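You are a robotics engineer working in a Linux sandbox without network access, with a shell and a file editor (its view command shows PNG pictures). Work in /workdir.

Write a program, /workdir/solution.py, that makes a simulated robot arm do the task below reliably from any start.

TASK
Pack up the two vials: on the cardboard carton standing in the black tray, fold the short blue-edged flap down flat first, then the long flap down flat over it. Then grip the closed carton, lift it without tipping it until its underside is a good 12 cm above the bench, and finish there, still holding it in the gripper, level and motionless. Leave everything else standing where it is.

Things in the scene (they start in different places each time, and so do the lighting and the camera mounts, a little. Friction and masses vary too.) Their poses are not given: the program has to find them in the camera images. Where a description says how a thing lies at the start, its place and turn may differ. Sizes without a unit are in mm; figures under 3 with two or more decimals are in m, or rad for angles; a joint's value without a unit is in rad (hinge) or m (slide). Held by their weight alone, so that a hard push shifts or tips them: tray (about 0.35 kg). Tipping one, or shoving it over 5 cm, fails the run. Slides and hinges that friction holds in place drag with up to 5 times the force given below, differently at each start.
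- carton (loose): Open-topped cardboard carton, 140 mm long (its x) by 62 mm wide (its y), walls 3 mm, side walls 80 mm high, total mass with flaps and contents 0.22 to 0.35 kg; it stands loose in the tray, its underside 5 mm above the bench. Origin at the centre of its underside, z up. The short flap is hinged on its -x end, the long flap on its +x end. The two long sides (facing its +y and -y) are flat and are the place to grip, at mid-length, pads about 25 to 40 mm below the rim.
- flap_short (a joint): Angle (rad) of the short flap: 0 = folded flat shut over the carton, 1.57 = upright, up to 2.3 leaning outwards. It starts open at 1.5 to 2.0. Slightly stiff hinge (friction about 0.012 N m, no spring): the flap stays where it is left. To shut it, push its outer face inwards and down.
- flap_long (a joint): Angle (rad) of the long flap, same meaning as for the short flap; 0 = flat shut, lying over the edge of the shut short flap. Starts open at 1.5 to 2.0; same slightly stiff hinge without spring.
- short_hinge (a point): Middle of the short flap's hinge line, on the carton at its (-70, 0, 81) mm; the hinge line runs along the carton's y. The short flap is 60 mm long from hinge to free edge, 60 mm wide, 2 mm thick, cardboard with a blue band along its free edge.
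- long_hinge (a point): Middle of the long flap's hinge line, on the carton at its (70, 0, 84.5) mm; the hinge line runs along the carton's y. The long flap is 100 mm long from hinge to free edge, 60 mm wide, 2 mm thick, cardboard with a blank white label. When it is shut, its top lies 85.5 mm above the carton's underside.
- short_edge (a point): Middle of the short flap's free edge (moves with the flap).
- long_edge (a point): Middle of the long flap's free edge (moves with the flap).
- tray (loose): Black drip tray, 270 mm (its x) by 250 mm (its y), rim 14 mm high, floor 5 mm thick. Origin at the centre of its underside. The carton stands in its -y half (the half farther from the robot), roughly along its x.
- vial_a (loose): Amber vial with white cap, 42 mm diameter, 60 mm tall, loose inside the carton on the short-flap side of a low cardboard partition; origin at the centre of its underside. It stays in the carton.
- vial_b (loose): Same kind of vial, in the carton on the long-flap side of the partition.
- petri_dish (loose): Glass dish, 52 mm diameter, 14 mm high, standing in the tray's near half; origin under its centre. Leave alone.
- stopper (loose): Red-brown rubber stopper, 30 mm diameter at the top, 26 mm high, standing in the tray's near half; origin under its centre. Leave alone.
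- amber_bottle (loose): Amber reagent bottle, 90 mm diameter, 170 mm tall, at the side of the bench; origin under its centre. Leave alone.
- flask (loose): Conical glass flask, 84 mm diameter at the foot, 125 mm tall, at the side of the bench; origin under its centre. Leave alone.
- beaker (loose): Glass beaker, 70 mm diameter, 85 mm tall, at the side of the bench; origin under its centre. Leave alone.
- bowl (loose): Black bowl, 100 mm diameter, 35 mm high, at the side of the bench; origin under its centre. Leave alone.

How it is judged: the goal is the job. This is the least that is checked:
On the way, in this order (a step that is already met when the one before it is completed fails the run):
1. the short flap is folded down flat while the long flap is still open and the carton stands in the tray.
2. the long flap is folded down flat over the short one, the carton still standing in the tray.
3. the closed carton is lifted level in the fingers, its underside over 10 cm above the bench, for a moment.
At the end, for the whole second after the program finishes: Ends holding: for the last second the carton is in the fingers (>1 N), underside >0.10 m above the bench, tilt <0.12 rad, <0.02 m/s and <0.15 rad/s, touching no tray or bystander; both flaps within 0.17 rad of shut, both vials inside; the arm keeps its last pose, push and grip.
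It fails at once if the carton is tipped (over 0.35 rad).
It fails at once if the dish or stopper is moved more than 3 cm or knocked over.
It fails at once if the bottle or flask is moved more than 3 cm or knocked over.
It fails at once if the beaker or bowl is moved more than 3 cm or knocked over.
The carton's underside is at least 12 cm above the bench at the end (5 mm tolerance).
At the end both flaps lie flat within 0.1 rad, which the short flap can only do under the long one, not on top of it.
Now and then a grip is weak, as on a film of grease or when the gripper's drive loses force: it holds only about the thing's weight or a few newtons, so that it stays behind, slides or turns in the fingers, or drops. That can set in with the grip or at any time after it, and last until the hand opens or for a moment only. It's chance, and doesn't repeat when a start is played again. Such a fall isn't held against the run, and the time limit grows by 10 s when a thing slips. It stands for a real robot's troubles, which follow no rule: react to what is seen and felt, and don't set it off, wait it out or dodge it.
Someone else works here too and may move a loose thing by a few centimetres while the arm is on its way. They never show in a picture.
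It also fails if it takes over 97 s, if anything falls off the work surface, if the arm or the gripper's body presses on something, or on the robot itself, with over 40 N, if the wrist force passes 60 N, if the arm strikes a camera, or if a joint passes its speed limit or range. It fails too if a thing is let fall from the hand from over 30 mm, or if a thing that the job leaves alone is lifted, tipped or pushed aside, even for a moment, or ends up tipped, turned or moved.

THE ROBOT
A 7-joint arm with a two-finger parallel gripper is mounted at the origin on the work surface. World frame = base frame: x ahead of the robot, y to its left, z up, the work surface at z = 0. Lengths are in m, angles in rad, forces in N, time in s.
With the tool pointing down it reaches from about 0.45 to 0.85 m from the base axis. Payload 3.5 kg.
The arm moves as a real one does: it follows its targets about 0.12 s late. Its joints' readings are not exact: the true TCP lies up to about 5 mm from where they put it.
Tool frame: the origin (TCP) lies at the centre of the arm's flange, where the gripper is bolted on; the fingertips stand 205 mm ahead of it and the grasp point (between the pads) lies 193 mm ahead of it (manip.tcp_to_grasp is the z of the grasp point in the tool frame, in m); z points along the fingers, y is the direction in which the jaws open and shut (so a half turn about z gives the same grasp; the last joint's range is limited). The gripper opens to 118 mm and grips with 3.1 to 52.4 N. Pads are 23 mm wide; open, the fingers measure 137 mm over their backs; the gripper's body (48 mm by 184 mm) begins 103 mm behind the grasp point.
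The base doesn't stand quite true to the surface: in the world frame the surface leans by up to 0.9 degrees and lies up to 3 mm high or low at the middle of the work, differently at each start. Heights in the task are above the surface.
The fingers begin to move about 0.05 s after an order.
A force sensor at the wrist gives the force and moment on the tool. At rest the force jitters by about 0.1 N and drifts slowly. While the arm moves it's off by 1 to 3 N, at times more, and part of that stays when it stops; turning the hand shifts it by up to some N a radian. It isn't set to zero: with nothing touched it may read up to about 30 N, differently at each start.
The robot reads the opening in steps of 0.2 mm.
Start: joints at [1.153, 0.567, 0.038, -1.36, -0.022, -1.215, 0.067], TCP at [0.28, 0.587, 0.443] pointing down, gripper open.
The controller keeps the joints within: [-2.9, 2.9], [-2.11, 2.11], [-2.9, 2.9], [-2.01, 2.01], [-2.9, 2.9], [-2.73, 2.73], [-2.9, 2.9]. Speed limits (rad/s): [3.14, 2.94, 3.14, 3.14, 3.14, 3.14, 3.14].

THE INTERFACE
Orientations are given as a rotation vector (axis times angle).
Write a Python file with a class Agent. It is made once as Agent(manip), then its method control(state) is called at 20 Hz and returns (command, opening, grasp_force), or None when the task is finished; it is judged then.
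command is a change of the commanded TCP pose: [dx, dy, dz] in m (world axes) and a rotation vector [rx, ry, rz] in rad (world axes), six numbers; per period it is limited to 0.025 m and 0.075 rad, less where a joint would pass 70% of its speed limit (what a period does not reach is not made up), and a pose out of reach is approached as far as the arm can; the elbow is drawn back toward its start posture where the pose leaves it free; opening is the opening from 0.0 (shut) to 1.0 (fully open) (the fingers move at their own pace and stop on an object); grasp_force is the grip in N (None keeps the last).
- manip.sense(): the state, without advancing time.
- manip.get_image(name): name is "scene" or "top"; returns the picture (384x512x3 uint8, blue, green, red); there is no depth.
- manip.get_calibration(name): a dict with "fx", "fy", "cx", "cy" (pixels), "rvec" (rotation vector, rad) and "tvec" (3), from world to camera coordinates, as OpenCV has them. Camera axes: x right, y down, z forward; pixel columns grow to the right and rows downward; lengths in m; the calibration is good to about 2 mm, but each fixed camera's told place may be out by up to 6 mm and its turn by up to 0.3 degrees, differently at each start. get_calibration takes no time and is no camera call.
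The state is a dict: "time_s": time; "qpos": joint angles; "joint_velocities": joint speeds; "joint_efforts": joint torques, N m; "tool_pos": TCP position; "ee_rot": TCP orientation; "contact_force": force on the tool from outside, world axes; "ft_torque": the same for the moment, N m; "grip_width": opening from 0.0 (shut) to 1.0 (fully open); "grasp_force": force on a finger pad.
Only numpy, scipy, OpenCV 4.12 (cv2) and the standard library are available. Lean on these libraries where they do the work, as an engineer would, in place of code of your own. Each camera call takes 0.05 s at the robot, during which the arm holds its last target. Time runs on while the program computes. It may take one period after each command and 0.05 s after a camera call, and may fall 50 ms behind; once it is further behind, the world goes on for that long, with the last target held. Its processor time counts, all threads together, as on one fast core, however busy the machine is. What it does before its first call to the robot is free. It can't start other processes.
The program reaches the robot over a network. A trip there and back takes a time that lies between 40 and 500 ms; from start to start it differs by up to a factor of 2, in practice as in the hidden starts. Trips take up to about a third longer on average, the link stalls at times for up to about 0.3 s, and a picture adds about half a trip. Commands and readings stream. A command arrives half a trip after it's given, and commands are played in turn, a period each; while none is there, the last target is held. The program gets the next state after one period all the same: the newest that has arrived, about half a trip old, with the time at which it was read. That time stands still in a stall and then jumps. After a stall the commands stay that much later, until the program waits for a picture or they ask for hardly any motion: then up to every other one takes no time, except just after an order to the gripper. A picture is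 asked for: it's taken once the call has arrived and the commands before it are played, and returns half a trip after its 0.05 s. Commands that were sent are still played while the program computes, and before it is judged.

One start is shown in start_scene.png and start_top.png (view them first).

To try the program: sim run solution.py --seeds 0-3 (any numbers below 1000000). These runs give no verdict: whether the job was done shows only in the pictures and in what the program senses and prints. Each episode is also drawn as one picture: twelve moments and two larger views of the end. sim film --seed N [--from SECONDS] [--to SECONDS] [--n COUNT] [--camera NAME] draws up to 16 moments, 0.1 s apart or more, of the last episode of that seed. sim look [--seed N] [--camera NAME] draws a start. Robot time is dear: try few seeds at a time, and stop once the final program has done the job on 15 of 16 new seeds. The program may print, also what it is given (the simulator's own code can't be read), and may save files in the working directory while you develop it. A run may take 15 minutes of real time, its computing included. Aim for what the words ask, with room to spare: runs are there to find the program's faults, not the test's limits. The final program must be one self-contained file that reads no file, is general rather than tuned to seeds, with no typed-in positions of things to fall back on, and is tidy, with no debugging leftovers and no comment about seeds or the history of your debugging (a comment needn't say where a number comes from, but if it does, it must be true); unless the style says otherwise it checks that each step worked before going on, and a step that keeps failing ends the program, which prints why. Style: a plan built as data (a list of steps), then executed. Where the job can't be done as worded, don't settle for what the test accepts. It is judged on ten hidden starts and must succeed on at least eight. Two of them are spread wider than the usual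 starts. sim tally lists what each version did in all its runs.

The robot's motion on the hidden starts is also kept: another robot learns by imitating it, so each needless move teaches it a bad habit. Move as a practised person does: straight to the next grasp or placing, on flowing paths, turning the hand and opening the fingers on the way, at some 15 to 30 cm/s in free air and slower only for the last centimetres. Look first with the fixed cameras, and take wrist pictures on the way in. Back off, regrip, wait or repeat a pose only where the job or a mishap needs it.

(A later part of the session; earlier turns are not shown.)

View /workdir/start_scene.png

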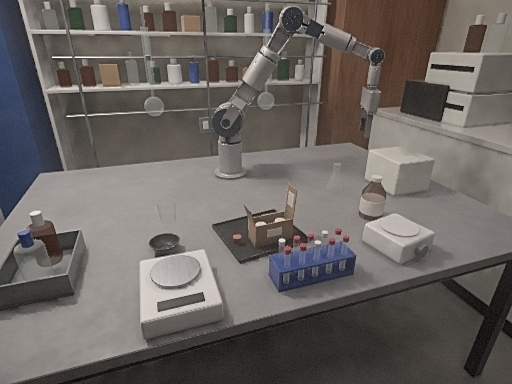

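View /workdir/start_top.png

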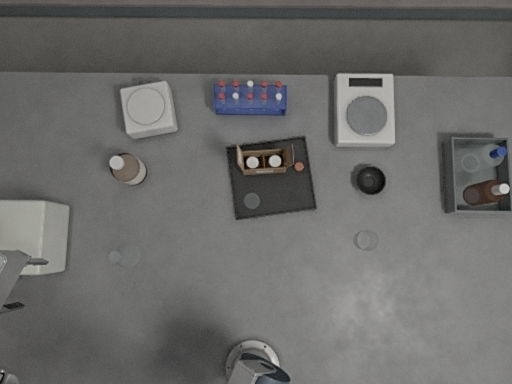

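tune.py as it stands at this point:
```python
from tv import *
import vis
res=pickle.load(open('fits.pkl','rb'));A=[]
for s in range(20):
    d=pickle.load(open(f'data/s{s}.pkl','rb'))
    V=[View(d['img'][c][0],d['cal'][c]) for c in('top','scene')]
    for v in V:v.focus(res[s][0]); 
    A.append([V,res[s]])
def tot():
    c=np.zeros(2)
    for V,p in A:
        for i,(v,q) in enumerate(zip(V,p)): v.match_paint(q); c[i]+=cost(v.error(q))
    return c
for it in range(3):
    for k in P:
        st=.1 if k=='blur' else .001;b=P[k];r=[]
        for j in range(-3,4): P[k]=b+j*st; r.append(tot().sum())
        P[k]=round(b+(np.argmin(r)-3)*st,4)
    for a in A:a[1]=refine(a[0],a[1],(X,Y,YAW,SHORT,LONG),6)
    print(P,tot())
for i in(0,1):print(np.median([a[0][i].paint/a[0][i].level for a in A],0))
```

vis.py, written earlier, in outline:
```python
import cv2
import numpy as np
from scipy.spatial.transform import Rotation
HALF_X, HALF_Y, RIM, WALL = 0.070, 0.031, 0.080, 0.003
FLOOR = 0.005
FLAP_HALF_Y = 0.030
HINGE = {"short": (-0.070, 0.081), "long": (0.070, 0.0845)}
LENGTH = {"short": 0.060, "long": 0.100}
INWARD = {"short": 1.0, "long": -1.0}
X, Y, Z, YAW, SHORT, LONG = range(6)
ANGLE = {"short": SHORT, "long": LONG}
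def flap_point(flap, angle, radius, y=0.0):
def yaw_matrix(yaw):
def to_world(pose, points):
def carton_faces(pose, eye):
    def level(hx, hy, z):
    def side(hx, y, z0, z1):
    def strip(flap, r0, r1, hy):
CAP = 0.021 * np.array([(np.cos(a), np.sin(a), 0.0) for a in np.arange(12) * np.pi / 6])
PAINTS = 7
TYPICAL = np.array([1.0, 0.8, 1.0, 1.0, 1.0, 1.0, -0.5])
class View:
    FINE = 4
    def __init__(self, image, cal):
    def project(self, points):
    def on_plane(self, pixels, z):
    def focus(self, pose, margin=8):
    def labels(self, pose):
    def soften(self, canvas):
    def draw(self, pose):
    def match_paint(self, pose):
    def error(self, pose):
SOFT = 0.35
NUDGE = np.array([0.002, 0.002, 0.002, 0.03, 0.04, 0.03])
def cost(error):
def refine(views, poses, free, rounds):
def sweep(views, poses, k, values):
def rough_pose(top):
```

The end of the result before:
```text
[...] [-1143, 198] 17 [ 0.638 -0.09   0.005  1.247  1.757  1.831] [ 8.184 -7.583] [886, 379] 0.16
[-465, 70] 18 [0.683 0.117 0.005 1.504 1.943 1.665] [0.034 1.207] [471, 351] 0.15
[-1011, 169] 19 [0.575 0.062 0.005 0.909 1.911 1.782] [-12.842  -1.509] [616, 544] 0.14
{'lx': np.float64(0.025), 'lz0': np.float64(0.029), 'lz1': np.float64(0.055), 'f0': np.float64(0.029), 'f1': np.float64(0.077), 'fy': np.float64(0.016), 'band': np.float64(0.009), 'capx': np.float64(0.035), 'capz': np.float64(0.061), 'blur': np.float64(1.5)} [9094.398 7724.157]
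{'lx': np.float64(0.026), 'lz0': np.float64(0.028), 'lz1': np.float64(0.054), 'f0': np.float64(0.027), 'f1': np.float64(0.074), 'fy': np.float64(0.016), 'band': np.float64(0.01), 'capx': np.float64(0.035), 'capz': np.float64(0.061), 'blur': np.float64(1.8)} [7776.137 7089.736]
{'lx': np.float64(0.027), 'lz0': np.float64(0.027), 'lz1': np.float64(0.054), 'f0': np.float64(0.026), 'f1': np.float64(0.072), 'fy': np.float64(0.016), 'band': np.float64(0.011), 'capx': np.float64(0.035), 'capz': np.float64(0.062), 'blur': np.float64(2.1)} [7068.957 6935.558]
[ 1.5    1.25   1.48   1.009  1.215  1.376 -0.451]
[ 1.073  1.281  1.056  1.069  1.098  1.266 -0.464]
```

```bash
cd /workdir; sed -i "s/^P=dict.*/P=dict(lx=.027,lz0=.027,lz1=.054,f0=.026,f1=.072,fy=.016,band=.011,capx=.035,capz=.062,blur=2.1)/; s/^TYPICAL.*/TYPICAL = np.array([1.2, 1.2, 1.2, 1.1, 1.2, 1.3, -0.8])/" vis.py; cat >> tune.py <<'E'
for b in (1.5,1.8,2,2.2,2.5): P['blur']=b;print(b,tot())
for s,a in enumerate(A):print(s,a[1][0],(a[1][1]-a[1][0])[:2]*1000)
E
OMP_NUM_THREADS=1 python3 tune.py
```

```text
{'lx': np.float64(0.027), 'lz0': np.float64(0.027), 'lz1': np.float64(0.055), 'f0': np.float64(0.026), 'f1': np.float64(0.074), 'fy': np.float64(0.017), 'band': np.float64(0.009), 'capx': np.float64(0.035), 'capz': np.float64(0.063), 'blur': np.float64(2.3)} [6674.094 6897.752]
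{'lx': np.float64(0.027), 'lz0': np.float64(0.025), 'lz1': np.float64(0.055), 'f0': np.float64(0.025), 'f1': np.float64(0.073), 'fy': np.float64(0.017), 'band': np.float64(0.01), 'capx': np.float64(0.035), 'capz': np.float64(0.063), 'blur': np.float64(2.3)} [6639.369 6901.877]
{'lx': np.float64(0.027), 'lz0': np.float64(0.026), 'lz1': np.float64(0.055), 'f0': np.float64(0.025), 'f1': np.float64(0.072), 'fy': np.float64(0.017), 'band': np.float64(0.01), 'capx': np.float64(0.035), 'capz': np.float64(0.063), 'blur': np.float64(2.3)} [6610.556 6920.391]
[ 1.58   1.285  1.532  1.106  1.293  1.499 -0.75 ]
[ 1.211  1.336  1.073  1.097  1.236  1.358 -0.762]
1.5 [8889.324 7783.765]
1.8 [7621.774 7074.543]
2 [7051.744 6867.967]
2.2 [6700.897 6860.319]
2.5 [6575.773 7158.603]
0 [ 0.616 -0.101  0.005  1.147  1.982  1.788] [-26.234   5.675]
1 [0.67  0.131 0.005 1.682 1.941 1.817] [ 12.181 -13.589]
2 [ 0.664 -0.01   0.005  1.475  2.005  1.831] [-9.298  1.442]
3 [ 0.637 -0.023  0.005  1.742  1.97   1.624] [1.325 0.066]
4 [0.584 0.111 0.005 1.333 1.787 1.662] [-14.913   7.704]
5 [0.659 0.039 0.005 1.505 1.818 1.615] [-2.477 -0.282]
6 [0.663 0.079 0.005 1.886 1.985 1.764] [-1.742  3.143]
7 [0.675 0.036 0.005 1.484 1.736 1.857] [-13.428  10.271]
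8 [0.627 0.24  0.005 1.593 1.674 1.569] [17.343 -5.448]
9 [ 0.638 -0.1    0.005  1.524  1.835  1.633] [-8.661 -0.578]
10 [ 0.646 -0.106  0.005  1.481  1.886  1.652] [0.037 4.979]
11 [0.533 0.084 0.005 1.486 1.952 1.734] [ 6.734 -6.694]
12 [0.621 0.093 0.005 1.287 1.818 1.596] [ 6.998 -5.229]
13 [0.65  0.055 0.005 1.411 2.    1.778] [-5.674 -4.978]
14 [0.637 0.134 0.005 2.369 1.91  2.012] [-5.744 -0.657]
15 [0.601 0.054 0.005 1.493 1.677 1.673] [ 2.569 -5.107]
16 [ 0.622 -0.081  0.005  1.164  1.921  1.647] [ 4.757 11.63 ]
17 [ 0.638 -0.091  0.005  1.249  1.737  1.838] [ 6.503 -6.228]
18 [0.683 0.117 0.005 1.499 1.977 1.663] [-1.054  3.017]
19 [0.575 0.062 0.005 0.915 1.927 1.778] [-14.263  -1.018]
```

```bash
cd /workdir; sed -i "s/^P=dict.*/P=dict(lx=.027,lz0=.026,lz1=.055,f0=.025,f1=.073,fy=.017,band=.010,capx=.035,capz=.063,blur=2.2)/; s/^TYPICAL.*/TYPICAL = np.array([1.35, 1.3, 1.3, 1.1, 1.25, 1.4, -0.75])/; /print(\[round/d" vis.py
cat > exp_tail.py <<'E'
from scipy.interpolate import PchipInterpolator
import pickle,time
DT=.05;TIP=.205
def hand_rot(yaw): return Rotation.from_matrix(yaw_matrix(yaw)@np.diag([1,-1,-1.]))
def timed(points,speeds,acc=0.8):
    points=np.array(points,float)
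    chord=np.r_[0,np.cumsum(np.maximum(np.linalg.norm(np.diff(points[:,:3],axis=0),axis=1),1e-4))]
    curve=PchipInterpolator(chord,points)
    u=np.linspace(0,chord[-1],300)
    d1,d2=curve(u,1)[:,:3],curve(u,2)[:,:3]
    ds=np.maximum(np.linalg.norm(np.diff(curve(u)[:,:3],axis=0),axis=1),1e-7)
    bend=np.linalg.norm(np.cross(d1,d2),axis=1)/np.maximum(np.linalg.norm(d1,axis=1),1e-3)**3
    v=np.minimum(np.asarray(speeds)[np.clip(np.searchsorted(chord,u)-1,0,len(speeds)-1)],np.sqrt(acc/np.clip(bend,1e-3,400)))
    v[0]=v[-1]=0
    for i in range(1,300): v[i]=min(v[i],np.sqrt(v[i-1]**2+2*acc*ds[i-1]))
    for i in range(298,-1,-1): v[i]=min(v[i],np.sqrt(v[i+1]**2+2*acc*ds[i]))
    t=np.r_[0,np.cumsum(2*ds/(v[1:]+v[:-1]))]
    n=int(np.ceil(t[-1]/DT))
    return curve(np.interp(np.arange(1,n+1)*t[-1]/n,t,u))
class Agent:
    def __init__(s,m):
        s.m=m;s.g=s.run();s.log=[];s.pics=[];s.tag='';s.force=10
    def control(s,st):
        s.st=st
        r=next(s.g,None)
        s.log.append((s.tag,st,s.cmd.copy()))
        if r is None: pickle.dump(dict(log=s.log,pics=s.pics,poses=s.poses),open('data/exp.pkl','wb'))
        return r
    def send(s,p):
        rot=hand_rot(p[3]);c=np.r_[p[:3]-s.cmd[:3],(rot*s.rot.inv()).as_rotvec()]
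        s.cmd=np.array(p);s.rot=rot
        return c,float(np.clip(p[4],0,1)),s.force
    def go(s,pts,sp):
        for p in timed([s.cmd]+pts,sp): yield s.send(p)
    def wait(s,n):
        for _ in range(n): yield s.send(s.cmd)
    def pic(s,cams=('top','scene')):
        V=[]
        for c in cams:
            im=s.m.get_image(c);cal=s.m.get_calibration(c);s.pics.append((s.tag,c,im,cal,s.m.sense(),s.cmd.copy()));V.append(View(im,cal))
        return V
    def press(s):
        s.tag+='p'
        f0=s.st['contact_force'][2];z0=s.cmd[2]
        while s.st['contact_force'][2]-f0<6 and s.cmd[2]>z0-.03:
            p=s.cmd.copy();p[2]=min(p[2],max(p[2]-.0006,s.st['tool_pos'][2]-TIP-.004));yield s.send(p)
        yield from s.wait(15)
    def run(s):
        st=s.st;s.rot=Rotation.from_rotvec(st['ee_rot']);R=s.rot.as_matrix()
        s.cmd=np.r_[st['tool_pos']-[0,0,TIP],np.arctan2(R[1,0],R[0,0]),1]
        s.poses=survey(*s.pic());p=s.poses[0];print(s.poses)
        W=lambda x,z,o=0:np.r_[to_world(p,(x,0,z)),p[YAW],o]
        def arc(f,r0,r1):
            o=[]
            for a in np.linspace(np.pi/2,.25,6):
                q=flap_point(f,a,np.interp(a,[0,np.pi/2],[r1,r0]));o.append(W(q[0]-INWARD[f]*.0125,q[2]))
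            return o
        s.tag='go'
        yield from s.go([W(0,.228),W(-.122,.16)],[.3,.25])
        yield from s.wait(8);s.pic()
        s.tag='short'
        yield from s.go([W(-.115,.13)]+arc('short',.047,.038),[.15]+[.08]*6)
        yield from s.press();s.pic()
        s.tag='over'
        yield from s.go([W(-.03,.11),W(.05,.2),W(.11,.205),W(.138,.18)],[.25]*4)
        yield from s.wait(8);s.pic()
        s.tag='long'
        yield from s.go([W(.13,.165)]+arc('long',.083,.076),[.15]+[.1]*6)
        yield from s.press();s.pic()
        s.tag='open'
        yield from s.go([W(0,.11,.9)],[.1]);yield from s.wait(20);s.pic()
        yield from s.go([W(0,.036,.9)],[.1]);s.tag='close';s.force=30;s.cmd[4]=0
        yield from s.wait(30);s.pic()
        s.tag='lift'
        yield from s.go([W(0,.036+.135,0)],[.15]);yield from s.wait(20);s.pic()
E
cat vis.py exp_tail.py > exp.py; sim run exp.py --seeds 0; ls pics
```

```text
seed 0: ran (24.88 s, 0.09 s of it while the program computed)
  peaks (forces smoothed over 0.04 s; joint_speed as a share of its limit): {'wrist_N': 32.34, 'joint_speed': 0.17}
  printed:
    [[ 0.61559668 -0.10070369  0.005       1.14415537  1.9646798   1.78911479]
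     [ 0.5900457  -0.09528641  0.005       1.14415537  1.9646798   1.78911479]]
seed 0 drawn, picture: /workdir/pics/film_23_0.png
1 run
col.png
film_23_0.png
look_1.png
look_2.png
m_scene0.png
m_scene1.png
m_top0.png
m_top1.png
ov0.png
ov1.png
```

View /workdir/pics/film_23_0.png

```bash
cd /workdir; cp data/exp.pkl data/exp0.pkl; cat > an.py <<'E'
import pickle,sys
from vis import *
np.set_printoptions(precision=1,suppress=True,linewidth=200)
d=pickle.load(open(sys.argv[1],'rb'));f0=d['log'][0][1]['contact_force']
for i,(tag,st,c) in enumerate(d['log']):
    if tag in('shortp','longp','close','lift') and i%2==0 or i%5==0:
        print(tag,'%.2f'%st['time_s'],c[:3]*1e3,(st['tool_pos']-[0,0,.205])*1e3,st['contact_force']-f0,'%.3f %.1f'%(st['grip_width'],st['grasp_force']))
T=[]
for tag,c,im,cal,st,cmd in d['pics']:
    if c!='scene' and tag not in('go','longp'):continue
    v=View(im,cal);u=v.project(d['poses'][0][:3]+[0,0,.13]).astype(int)
    o=cv2.resize(im[u[1]-60:u[1]+50,u[0]-55:u[0]+55],None,fx=4.5,fy=4.5,interpolation=cv2.INTER_CUBIC)
    q=(v.project(st['tool_pos']-[0,0,.205])-(u-[55,60])+.5)*4.5
    cv2.circle(o,tuple(q.astype(int).tolist()),2,(0,255,0),-1);T.append(o)
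T+=[T[0]*0]*12
cv2.imwrite('pics/an.png',np.vstack([np.hstack(T[i:i+4]) for i in (0,4,8)]))
E
python3 an.py data/exp0.pkl
```

View /workdir/pics/an.png

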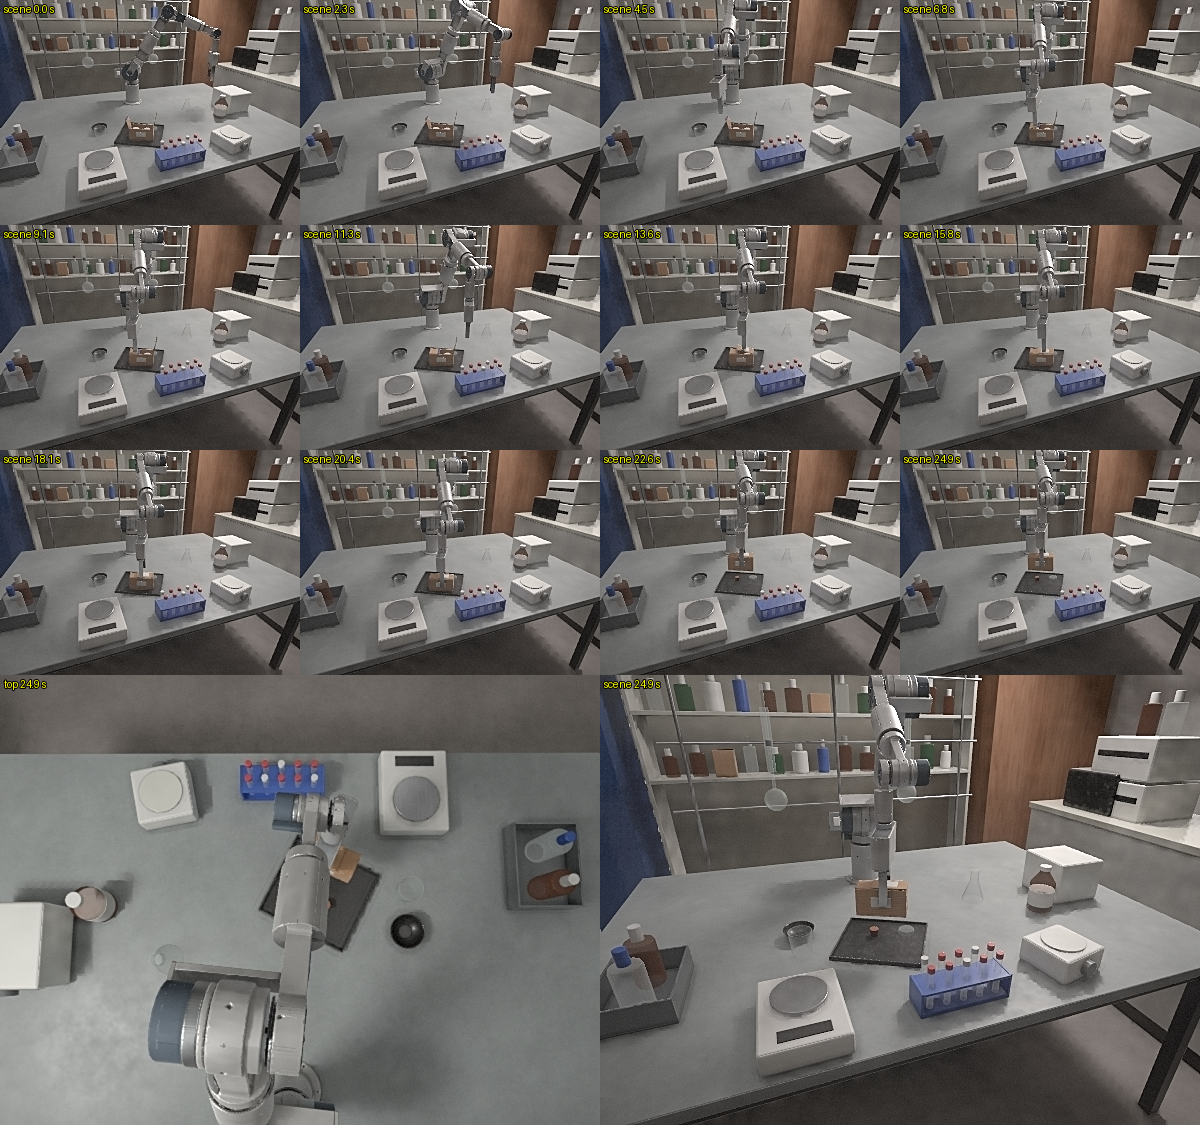

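```text
go 0.00 [281.2 585.4 237.3] [279.6 586.8 237.3] [0. 0. 0.] 1.000 0.0
go 0.72 [306.3 562.7 237.3] [279.6 586.5 238.4] [-1.  -0.2 -0.5] 0.995 0.0
go 0.97 [358.4 512.  237.2] [301.4 566.9 238.4] [-2.5 -0.1 -0.8] 0.933 0.0
go 1.23 [409.  456.8 237.2] [352.9 517.9 238.9] [ 0.5  0.5 -0.1] 0.814 0.0
go 1.48 [455.8 398.3 237.1] [404.1 462.9 239. ] [0.2 0.6 0.5] 0.690 0.0
go 1.73 [498.  336.4 236.9] [451.3 404.8 238.8] [ 0.9  1.5 -0.6] 0.567 0.0
go 1.97 [534.6 271.  236.7] [492.7 345.3 238.7] [ 1.5 -1.3 -0.4] 0.449 0.0
go 2.23 [564.8 202.5 236.3] [531.3 278.2 238.5] [-1.1 -0.3  0.7] 0.331 0.0
go 2.48 [587.8 131.2 235.8] [561.2 209.5 238.8] [-1.   1.  -0.2] 0.225 0.0
go 2.73 [603.6  58.  235.2] [582.6 137.8 238.6] [ 1.1  1.5 -2.4] 0.134 0.0
go 2.98 [612.5 -16.4 234.3] [599.6  65.3 237.9] [ 0.6 -0.4  0.3] 0.064 0.0
go 3.23 [615.5 -88.8 233.2] [609.5  -8.7 237.1] [-0.1 -1.9  0.4] 0.018 0.0
go 3.48 [ 606.5 -141.2  219.4] [612.9 -81.7 236.1] [ 0.1  0.  -1. ] 0.003 0.0
go 3.73 [ 581.3 -186.6  184.9] [ 607.1 -136.3  227.5] [-1.1 -0.5  1.1] 0.003 0.0
go 3.98 [ 565.9 -210.5  165.9] [ 583.8 -181.8  194.6] [-0.7 -0.5 -0.3] 0.003 0.0
go 4.22 [ 565.1 -211.8  165. ] [ 566.6 -209.3  170.6] [-0.  -1.4 -0. ] 0.003 0.0
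short 4.47 [ 565.1 -211.8  164. ] [ 564.4 -213.1  166.9] [ 0.1  0.6 -0.4] 0.003 0.0
short 5.15 [ 567.  -207.6  137.6] [ 565.2 -211.8  165.1] [-1.2 -0.3 -0.3] 0.003 0.0
short 5.41 [ 574.  -192.3  133.9] [ 565.9 -210.4  140.6] [-1.   0.8 -2. ] 0.003 0.0
short 5.66 [ 582.2 -174.2  132.8] [ 572.2 -195.7  134.2] [ 0.2 -0.7  1.6] 0.003 0.6
short 5.91 [ 589.8 -157.5  125.4] [ 579.5 -175.5  132.1] [ 0.4 -1.6  1. ] 0.003 0.5
short 6.16 [ 595.3 -145.3  110.9] [ 588.5 -158.5  126.3] [-1.6 -0.3  1.2] 0.003 0.5
short 6.41 [ 597.3 -141.    95.8] [ 596.5 -146.3  114. ] [-1.5  0.1  0.7] 0.003 0.5
shortp 6.51 [ 597.3 -141.    95.8] [ 598.9 -143.5  107.6] [-1.5 -0.2  1. ] 0.003 0.5
shortp 6.61 [ 597.3 -141.    95.8] [ 598.9 -141.5  100.3] [0.4 0.  0.5] 0.003 0.5
shortp 6.66 [ 597.3 -141.    95.2] [ 598.6 -141.2   98. ] [1.7 0.2 0.6] 0.003 0.5
shortp 6.71 [ 597.3 -141.    94.6] [ 598.3 -141.1   97. ] [1.  0.3 0.9] 0.003 0.5
shortp 6.81 [ 597.3 -141.    93.4] [ 598.1 -140.8   96.6] [ 0.9 -0.5  0.9] 0.003 0.5
shortp 6.91 [ 597.3 -141.    92.2] [ 597.9 -140.6   96.2] [ 0.3 -0.2  1. ] 0.003 0.5
shortp 7.01 [ 597.3 -141.    91.7] [ 597.7 -140.2   95.7] [ 0.3 -0.9  1.3] 0.003 0.5
shortp 7.11 [ 597.3 -141.    90.5] [ 597.7 -139.9   94.4] [ 0.2 -0.2  1.1] 0.003 0.5
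shortp 7.16 [ 597.3 -141.    89.9] [ 597.7 -139.7   93.7] [0.8 0.  1.6] 0.003 0.5
shortp 7.20 [ 597.3 -141.    89.3] [ 597.7 -139.6   93.2] [ 0.4 -0.4  0.8] 0.003 0.5
shortp 7.31 [ 597.3 -141.    88.1] [ 597.8 -139.3   92.1] [ 0.7 -0.7  0.8] 0.003 0.5
shortp 7.41 [ 597.3 -141.    87. ] [ 597.8 -139.3   91. ] [0.3 0.5 1.3] 0.003 0.5
shortp 7.51 [ 597.3 -141.    85.9] [ 597.7 -139.6   89.7] [0.3 1.2 0.9] 0.003 0.5
shortp 7.61 [ 597.3 -141.    84.7] [ 597.5 -140.1   88.5] [0.4 1.1 0.8] 0.003 0.5
shortp 7.66 [ 597.3 -141.    84.1] [ 597.4 -140.4   87.9] [0.1 1.5 1.5] 0.003 0.8
shortp 7.71 [ 597.3 -141.    84.1] [ 597.4 -140.4   87.6] [-0.8  3.1 10.2] 0.003 5.1
shortp 7.81 [ 597.3 -141.    84.1] [ 597.5 -140.5   87.4] [-2.6  3.8 16.1] 0.003 8.1
shortp 7.91 [ 597.3 -141.    84.1] [ 597.6 -140.5   87.2] [-4.4  5.1 23.1] 0.003 11.5
shortp 8.01 [ 597.3 -141.    84.1] [ 597.6 -140.5   87.2] [-4.9  5.  23.8] 0.003 11.8
shortp 8.11 [ 597.3 -141.    84.1] [ 597.7 -140.5   87.2] [-5.1  5.2 24.3] 0.003 12.2
shortp 8.16 [ 597.3 -141.    84.1] [ 597.7 -140.5   87.2] [-5.3  5.2 24.9] 0.003 12.3
shortp 8.21 [ 597.3 -141.    84.1] [ 597.6 -140.5   87.1] [-4.9  5.5 27.6] 0.003 13.6
shortp 8.31 [ 597.3 -141.    84.1] [ 597.7 -140.5   87. ] [-5.1  5.4 28.5] 0.003 14.2
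shortp 8.41 [ 597.3 -141.    84.1] [ 597.7 -140.5   87. ] [-5.4  5.5 29.3] 0.003 14.6
over 9.08 [ 601.3 -132.2  106.5] [ 597.7 -140.5   87. ] [-6.2  5.7 31.5] 0.003 15.7
over 9.32 [ 614.1 -104.1  158.1] [ 597.  -137.5   95.2] [-0.1 -0.3 -1.3] 0.003 0.0
over 9.58 [631.3 -66.1 200.9] [ 610.7 -111.3  147.1] [1.  0.2 0.6] 0.003 0.0
over 9.83 [652.6 -19.3 209.2] [624.9 -81.8 185.8] [-0.2  0.4  0.9] 0.003 0.0
over 10.08 [666.5  11.2 203.9] [645.1 -36.4 208.4] [0.5 1.  0.4] 0.003 0.0
over 10.33 [672.7  24.9 185. ] [662.8   2.8 208. ] [ 0.9 -0.3 -0.1] 0.003 0.0
over 10.58 [672.7  24.9 185. ] [671.6  23.3 186.8] [ 0.   0.2 -0. ] 0.003 0.0
long 11.31 [672.2  23.9 181.3] [672.9  25.2 185.1] [-0.3  0.1 -0.2] 0.003 0.0
long 11.56 [666.7  11.6 170.2] [674.   25.4 185. ] [-0.2 -0.2  1.1] 0.003 0.0
long 11.81 [656.5 -10.8 171.9] [668.3  17.  171.5] [-0.6 -0.1  0.5] 0.003 0.0
long 12.06 [646.3 -33.2 171.7] [658.1  -8.3 170.7] [-0.   0.9 -0.7] 0.003 0.0
long 12.30 [636.6 -54.6 164.3] [647.7 -30.6 172.7] [-0.3  0.8  0. ] 0.003 0.2
long 12.56 [628.2 -72.9 150.1] [637.5 -53.  165.7] [0.1 1.8 0.7] 0.003 0.2
long 12.81 [622.  -86.5 130.6] [628.6 -71.6 154.4] [-0.5  0.9  0.3] 0.003 0.2
long 13.06 [618.9 -93.4 109.6] [622.4 -85.6 134.7] [-0.1  0.1  1. ] 0.003 0.2
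longp 13.21 [618.8 -93.6 108.6] [620.1 -91.  119.9] [ 0.4 -0.7  0.7] 0.003 0.2
longp 13.31 [618.8 -93.6 108. ] [619.1 -93.1 112. ] [ 0.3 -0.4 -0.5] 0.003 0.2
longp 13.41 [618.8 -93.6 106.8] [618.8 -93.6 109.1] [-0.1 -0.2  0.1] 0.003 0.2
longp 13.51 [618.8 -93.6 105.6] [618.9 -93.6 109. ] [-0.6  0.5  0.5] 0.003 0.2
longp 13.56 [618.8 -93.6 105. ] [618.9 -93.6 108.9] [-0.7  0.2  0.5] 0.003 0.2
longp 13.61 [618.8 -93.6 104.8] [618.9 -93.6 108.8] [-0.5  0.4  0.6] 0.003 0.2
longp 13.71 [618.8 -93.6 103.8] [618.9 -93.6 107.7] [-0.5 -0.2  0.5] 0.003 0.2
longp 13.80 [618.8 -93.6 102.6] [618.9 -93.6 106.3] [-0.4 -0.7  0.7] 0.003 0.2
longp 13.91 [618.8 -93.6 101.4] [618.9 -93.6 105.3] [-0.4 -0.2  0.8] 0.003 0.2
longp 14.01 [618.8 -93.6 100.2] [618.9 -93.7 104.2] [-0.5  0.4  0.8] 0.003 0.2
longp 14.06 [618.8 -93.6  99.7] [618.8 -93.9 103.7] [-0.1  1.1  0.6] 0.003 0.2
longp 14.11 [618.8 -93.6  99.1] [618.8 -94.  103.1] [-0.1  0.6  0.7] 0.003 0.2
longp 14.21 [618.8 -93.6  97.9] [618.8 -94.1 101.8] [ 0.  -0.1  0.8] 0.003 0.2
longp 14.30 [618.8 -93.6  96.8] [618.8 -94.1 100.8] [-0.1  0.2  0.5] 0.003 0.2
longp 14.40 [618.8 -93.6  95.6] [618.8 -94.1  99.6] [ 0.2 -0.8  0.2] 0.003 0.2
longp 14.51 [618.8 -93.6  94.4] [618.8 -94.   98.3] [-0.1  0.   1. ] 0.003 0.2
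longp 14.55 [618.8 -93.6  93.8] [618.8 -94.   97.8] [-0.1 -0.1  0.4] 0.003 0.2
longp 14.61 [618.8 -93.6  93.2] [618.8 -94.   97.1] [-0.2 -0.5  0.6] 0.003 0.2
longp 14.71 [618.8 -93.6  92. ] [618.8 -94.   95.9] [-0.2 -0.2  0.4] 0.003 0.2
longp 14.81 [618.8 -93.6  90.8] [618.8 -94.   94.7] [0.1 0.2 0.7] 0.003 0.2
longp 14.90 [618.8 -93.6  89.6] [618.8 -94.   93.6] [-0.6 -0.5  0.2] 0.003 0.2
longp 15.01 [618.8 -93.6  88.4] [618.8 -94.   92.3] [-0.7 -0.4  0.3] 0.003 0.2
longp 15.06 [618.8 -93.6  87.8] [618.8 -94.   91.7] [-0.5  0.2  0.7] 0.003 0.2
longp 15.11 [618.8 -93.6  87.8] [618.9 -94.   91.4] [-1.3  0.5  8. ] 0.003 4.0
longp 15.21 [618.8 -93.6  87.8] [618.9 -94.1  91.1] [-3.1  3.4 14.2] 0.003 7.1
longp 15.30 [618.8 -93.6  87.8] [619.  -94.1  90.9] [-4.3  3.8 20.1] 0.003 10.0
longp 15.41 [618.8 -93.6  87.8] [619.  -94.1  90.8] [-4.8  3.7 21.3] 0.003 10.5
longp 15.51 [618.8 -93.6  87.8] [619.  -94.1  90.8] [-5.1  3.7 21. ] 0.003 10.5
longp 15.55 [618.8 -93.6  87.8] [619.  -94.1  90.8] [-5.   3.6 21. ] 0.003 10.5
longp 15.61 [618.8 -93.6  87.8] [619.  -94.1  90.8] [-5.3  3.7 21.1] 0.003 10.5
longp 15.71 [618.8 -93.6  87.8] [619.  -94.1  90.8] [-4.9  4.  21.3] 0.003 10.5
longp 15.81 [618.8 -93.6  87.8] [619.  -94.1  90.8] [-5.1  3.5 21.2] 0.003 10.5
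open 16.40 [616.9 -97.7 103.6] [619.  -94.1  90.8] [-5.2  3.8 21. ] 0.003 10.5
open 16.73 [ 615.6 -100.7  115. ] [617.9 -95.2  93.4] [-0.   1.3 -0.2] 0.301 0.0
open 16.98 [ 615.6 -100.7  115. ] [614.8 -99.9 112.1] [-0.6 -0.   0.7] 0.773 0.0
open 17.23 [ 615.6 -100.7  115. ] [ 615.2 -101.   114.9] [-0.1 -0.1  0.2] 0.899 0.0
open 17.48 [ 615.6 -100.7  115. ] [ 615.4 -101.2  115.2] [-0.1  0.1 -0.4] 0.900 0.0
open 17.73 [ 615.6 -100.7  114.1] [ 615.4 -101.2  115.8] [-0.3  0.3 -0.3] 0.900 0.0
open 18.41 [ 615.6 -100.7   92.4] [ 615.4 -101.2  116. ] [-0.1  0.2 -0. ] 0.900 0.0
open 18.67 [ 615.6 -100.7   68.4] [ 617.2 -101.4   99.5] [-0.1 -0.6 -0.9] 0.900 0.0
open 18.91 [ 615.6 -100.7   44.7] [ 616.1 -101.3   72.4] [0.5 0.1 0. ] 0.900 0.0
close 19.07 [ 615.6 -100.7   41. ] [ 615.9 -101.3   56.9] [-1.5 -0.3 -0.3] 0.900 0.0
close 19.17 [ 615.6 -100.7   41. ] [ 615.7 -101.2   47.7] [-0.3 -0.4  0.2] 0.900 0.0
close 19.27 [ 615.6 -100.7   41. ] [ 615.5 -101.2   42.2] [-0.9  0.1 -0.7] 0.868 0.0
close 19.37 [ 615.6 -100.7   41. ] [ 615.4 -101.    41.3] [-2.3  0.8  1.3] 0.703 0.7
close 19.42 [ 615.6 -100.7   41. ] [ 615.4 -101.    41.3] [-1.3  0.6  1.2] 0.607 0.5
close 19.47 [ 615.6 -100.7   41. ] [ 615.5 -101.1   41.4] [-1.3 -0.7 -0.8] 0.524 30.0
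close 19.57 [ 615.6 -100.7   41. ] [ 615.5 -101.1   41.3] [-1.4  0.1  2.4] 0.524 30.0
close 19.67 [ 615.6 -100.7   41. ] [ 615.5 -101.1   41.3] [-1.6  0.6  2. ] 0.524 30.0
close 19.77 [ 615.6 -100.7   41. ] [ 615.5 -101.1   41.3] [-1.3  0.4  2.2] 0.524 30.0
close 19.86 [ 615.6 -100.7   41. ] [ 615.5 -101.1   41.3] [-1.3  0.3  2.4] 0.524 30.0
close 19.92 [ 615.6 -100.7   41. ] [ 615.5 -101.1   41.3] [-1.  -1.3  2.2] 0.524 30.0
close 19.97 [ 615.6 -100.7   41. ] [ 615.5 -101.1   41.3] [-0.7 -1.3  2.4] 0.524 30.0
close 20.07 [ 615.6 -100.7   41. ] [ 615.6 -100.8   41.4] [-1.1 -1.7  2.6] 0.524 30.0
close 20.17 [ 615.6 -100.7   41. ] [ 615.8 -100.4   41.4] [-1.  -2.1  3.5] 0.524 30.0
close 20.27 [ 615.6 -100.7   41. ] [ 615.8 -100.2   41.4] [-0.4 -1.4  2.1] 0.524 30.0
close 20.37 [ 615.6 -100.7   41. ] [ 615.7 -100.2   41.4] [-0.1 -1.1  0.8] 0.524 30.0
close 20.42 [ 615.6 -100.7   41. ] [ 615.7 -100.2   41.4] [ 0.1 -0.8  0.1] 0.524 30.0
close 20.47 [ 615.6 -100.7   41. ] [ 615.7 -100.2   41.4] [ 0.2 -0.9 -0.4] 0.524 30.0
lift 20.57 [ 615.6 -100.7   42. ] [ 615.7 -100.2   41.4] [ 0.4 -0.3 -1. ] 0.524 30.0
lift 21.10 [ 615.6 -100.7   49.8] [ 615.6 -100.5   41.4] [-0.2  0.4 -2.1] 0.524 30.0
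lift 21.20 [ 615.6 -100.7   64. ] [ 615.6 -100.5   41.4] [-0.   0.4 -2.2] 0.524 30.0
lift 21.30 [ 615.6 -100.7   78.8] [ 615.2 -100.4   42.2] [ 0.3  1.1 -3.9] 0.524 30.0
lift 21.34 [ 615.6 -100.7   86.3] [ 614.3 -100.3   44.3] [ 0.3 -0.3 -3.4] 0.524 30.0
lift 21.40 [ 615.6 -100.7   93.7] [ 613.5 -100.2   50.4] [-0.7  1.6 -4.3] 0.524 30.0
lift 21.50 [ 615.6 -100.7  108.5] [ 614.6 -100.3   66.7] [-0.1  0.2 -3.6] 0.524 30.0
lift 21.60 [ 615.6 -100.7  123.3] [ 615.3 -100.4   83.6] [ 0.3  0.9 -2.2] 0.524 30.0
lift 21.70 [ 615.6 -100.7  138.2] [ 615.4 -100.4   99. ] [-0.8 -0.4 -2.5] 0.524 30.0
lift 21.79 [ 615.6 -100.7  153. ] [ 615.4 -100.4  112.5] [-0.2  1.4 -2.1] 0.524 30.0
lift 21.85 [ 615.6 -100.7  160.4] [ 615.4 -100.4  121.1] [ 1.8  0.  -0.8] 0.524 30.0
lift 21.90 [ 615.6 -100.7  167.2] [ 615.4 -100.4  128.4] [-0.5  0.3 -1.9] 0.524 30.0
lift 22.00 [ 615.6 -100.7  175. ] [ 615.3 -100.3  143.3] [-0.6  1.  -1.5] 0.524 30.0
lift 22.10 [ 615.6 -100.7  176. ] [ 615.2 -100.3  158.1] [ 0.  -0.8 -1.1] 0.524 30.0
lift 22.20 [ 615.6 -100.7  176. ] [ 615.2 -100.6  170.6] [-0.2  0.4 -2.5] 0.524 30.0
lift 22.30 [ 615.6 -100.7  176. ] [ 615.2 -100.6  176.5] [ 0.1  0.5 -2. ] 0.524 30.0
lift 22.35 [ 615.6 -100.7  176. ] [ 615.3 -100.3  177. ] [-0.2  0.8 -2.6] 0.524 30.0
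lift 22.39 [ 615.6 -100.7  176. ] [ 615.4 -100.   177. ] [-0.2  0.5 -2.8] 0.524 30.0
lift 22.50 [ 615.6 -100.7  176. ] [ 615.4 -100.2  176.9] [-0.   0.3 -2.7] 0.524 30.0
lift 22.60 [ 615.6 -100.7  176. ] [ 615.4 -100.5  176.8] [-0.3  0.4 -2.6] 0.524 30.0
lift 22.70 [ 615.6 -100.7  176. ] [ 615.4 -100.7  176.8] [-0.1  0.3 -2.8] 0.524 30.0
lift 22.80 [ 615.6 -100.7  176. ] [ 615.4 -100.8  176.8] [ 0.   0.3 -2.8] 0.524 30.0
lift 22.85 [ 615.6 -100.7  176. ] [ 615.4 -100.8  176.8] [ 0.2  0.4 -2.8] 0.524 30.0
lift 22.90 [ 615.6 -100.7  176. ] [ 615.5 -100.8  176.8] [ 0.   0.2 -2.7] 0.524 30.0
lift 23.00 [ 615.6 -100.7  176. ] [ 615.5 -100.8  176.8] [ 0.   0.2 -2.7] 0.524 30.0
lift 23.10 [ 615.6 -100.7  176. ] [ 615.5 -100.8  176.8] [-0.1  0.4 -2.8] 0.524 30.0
```

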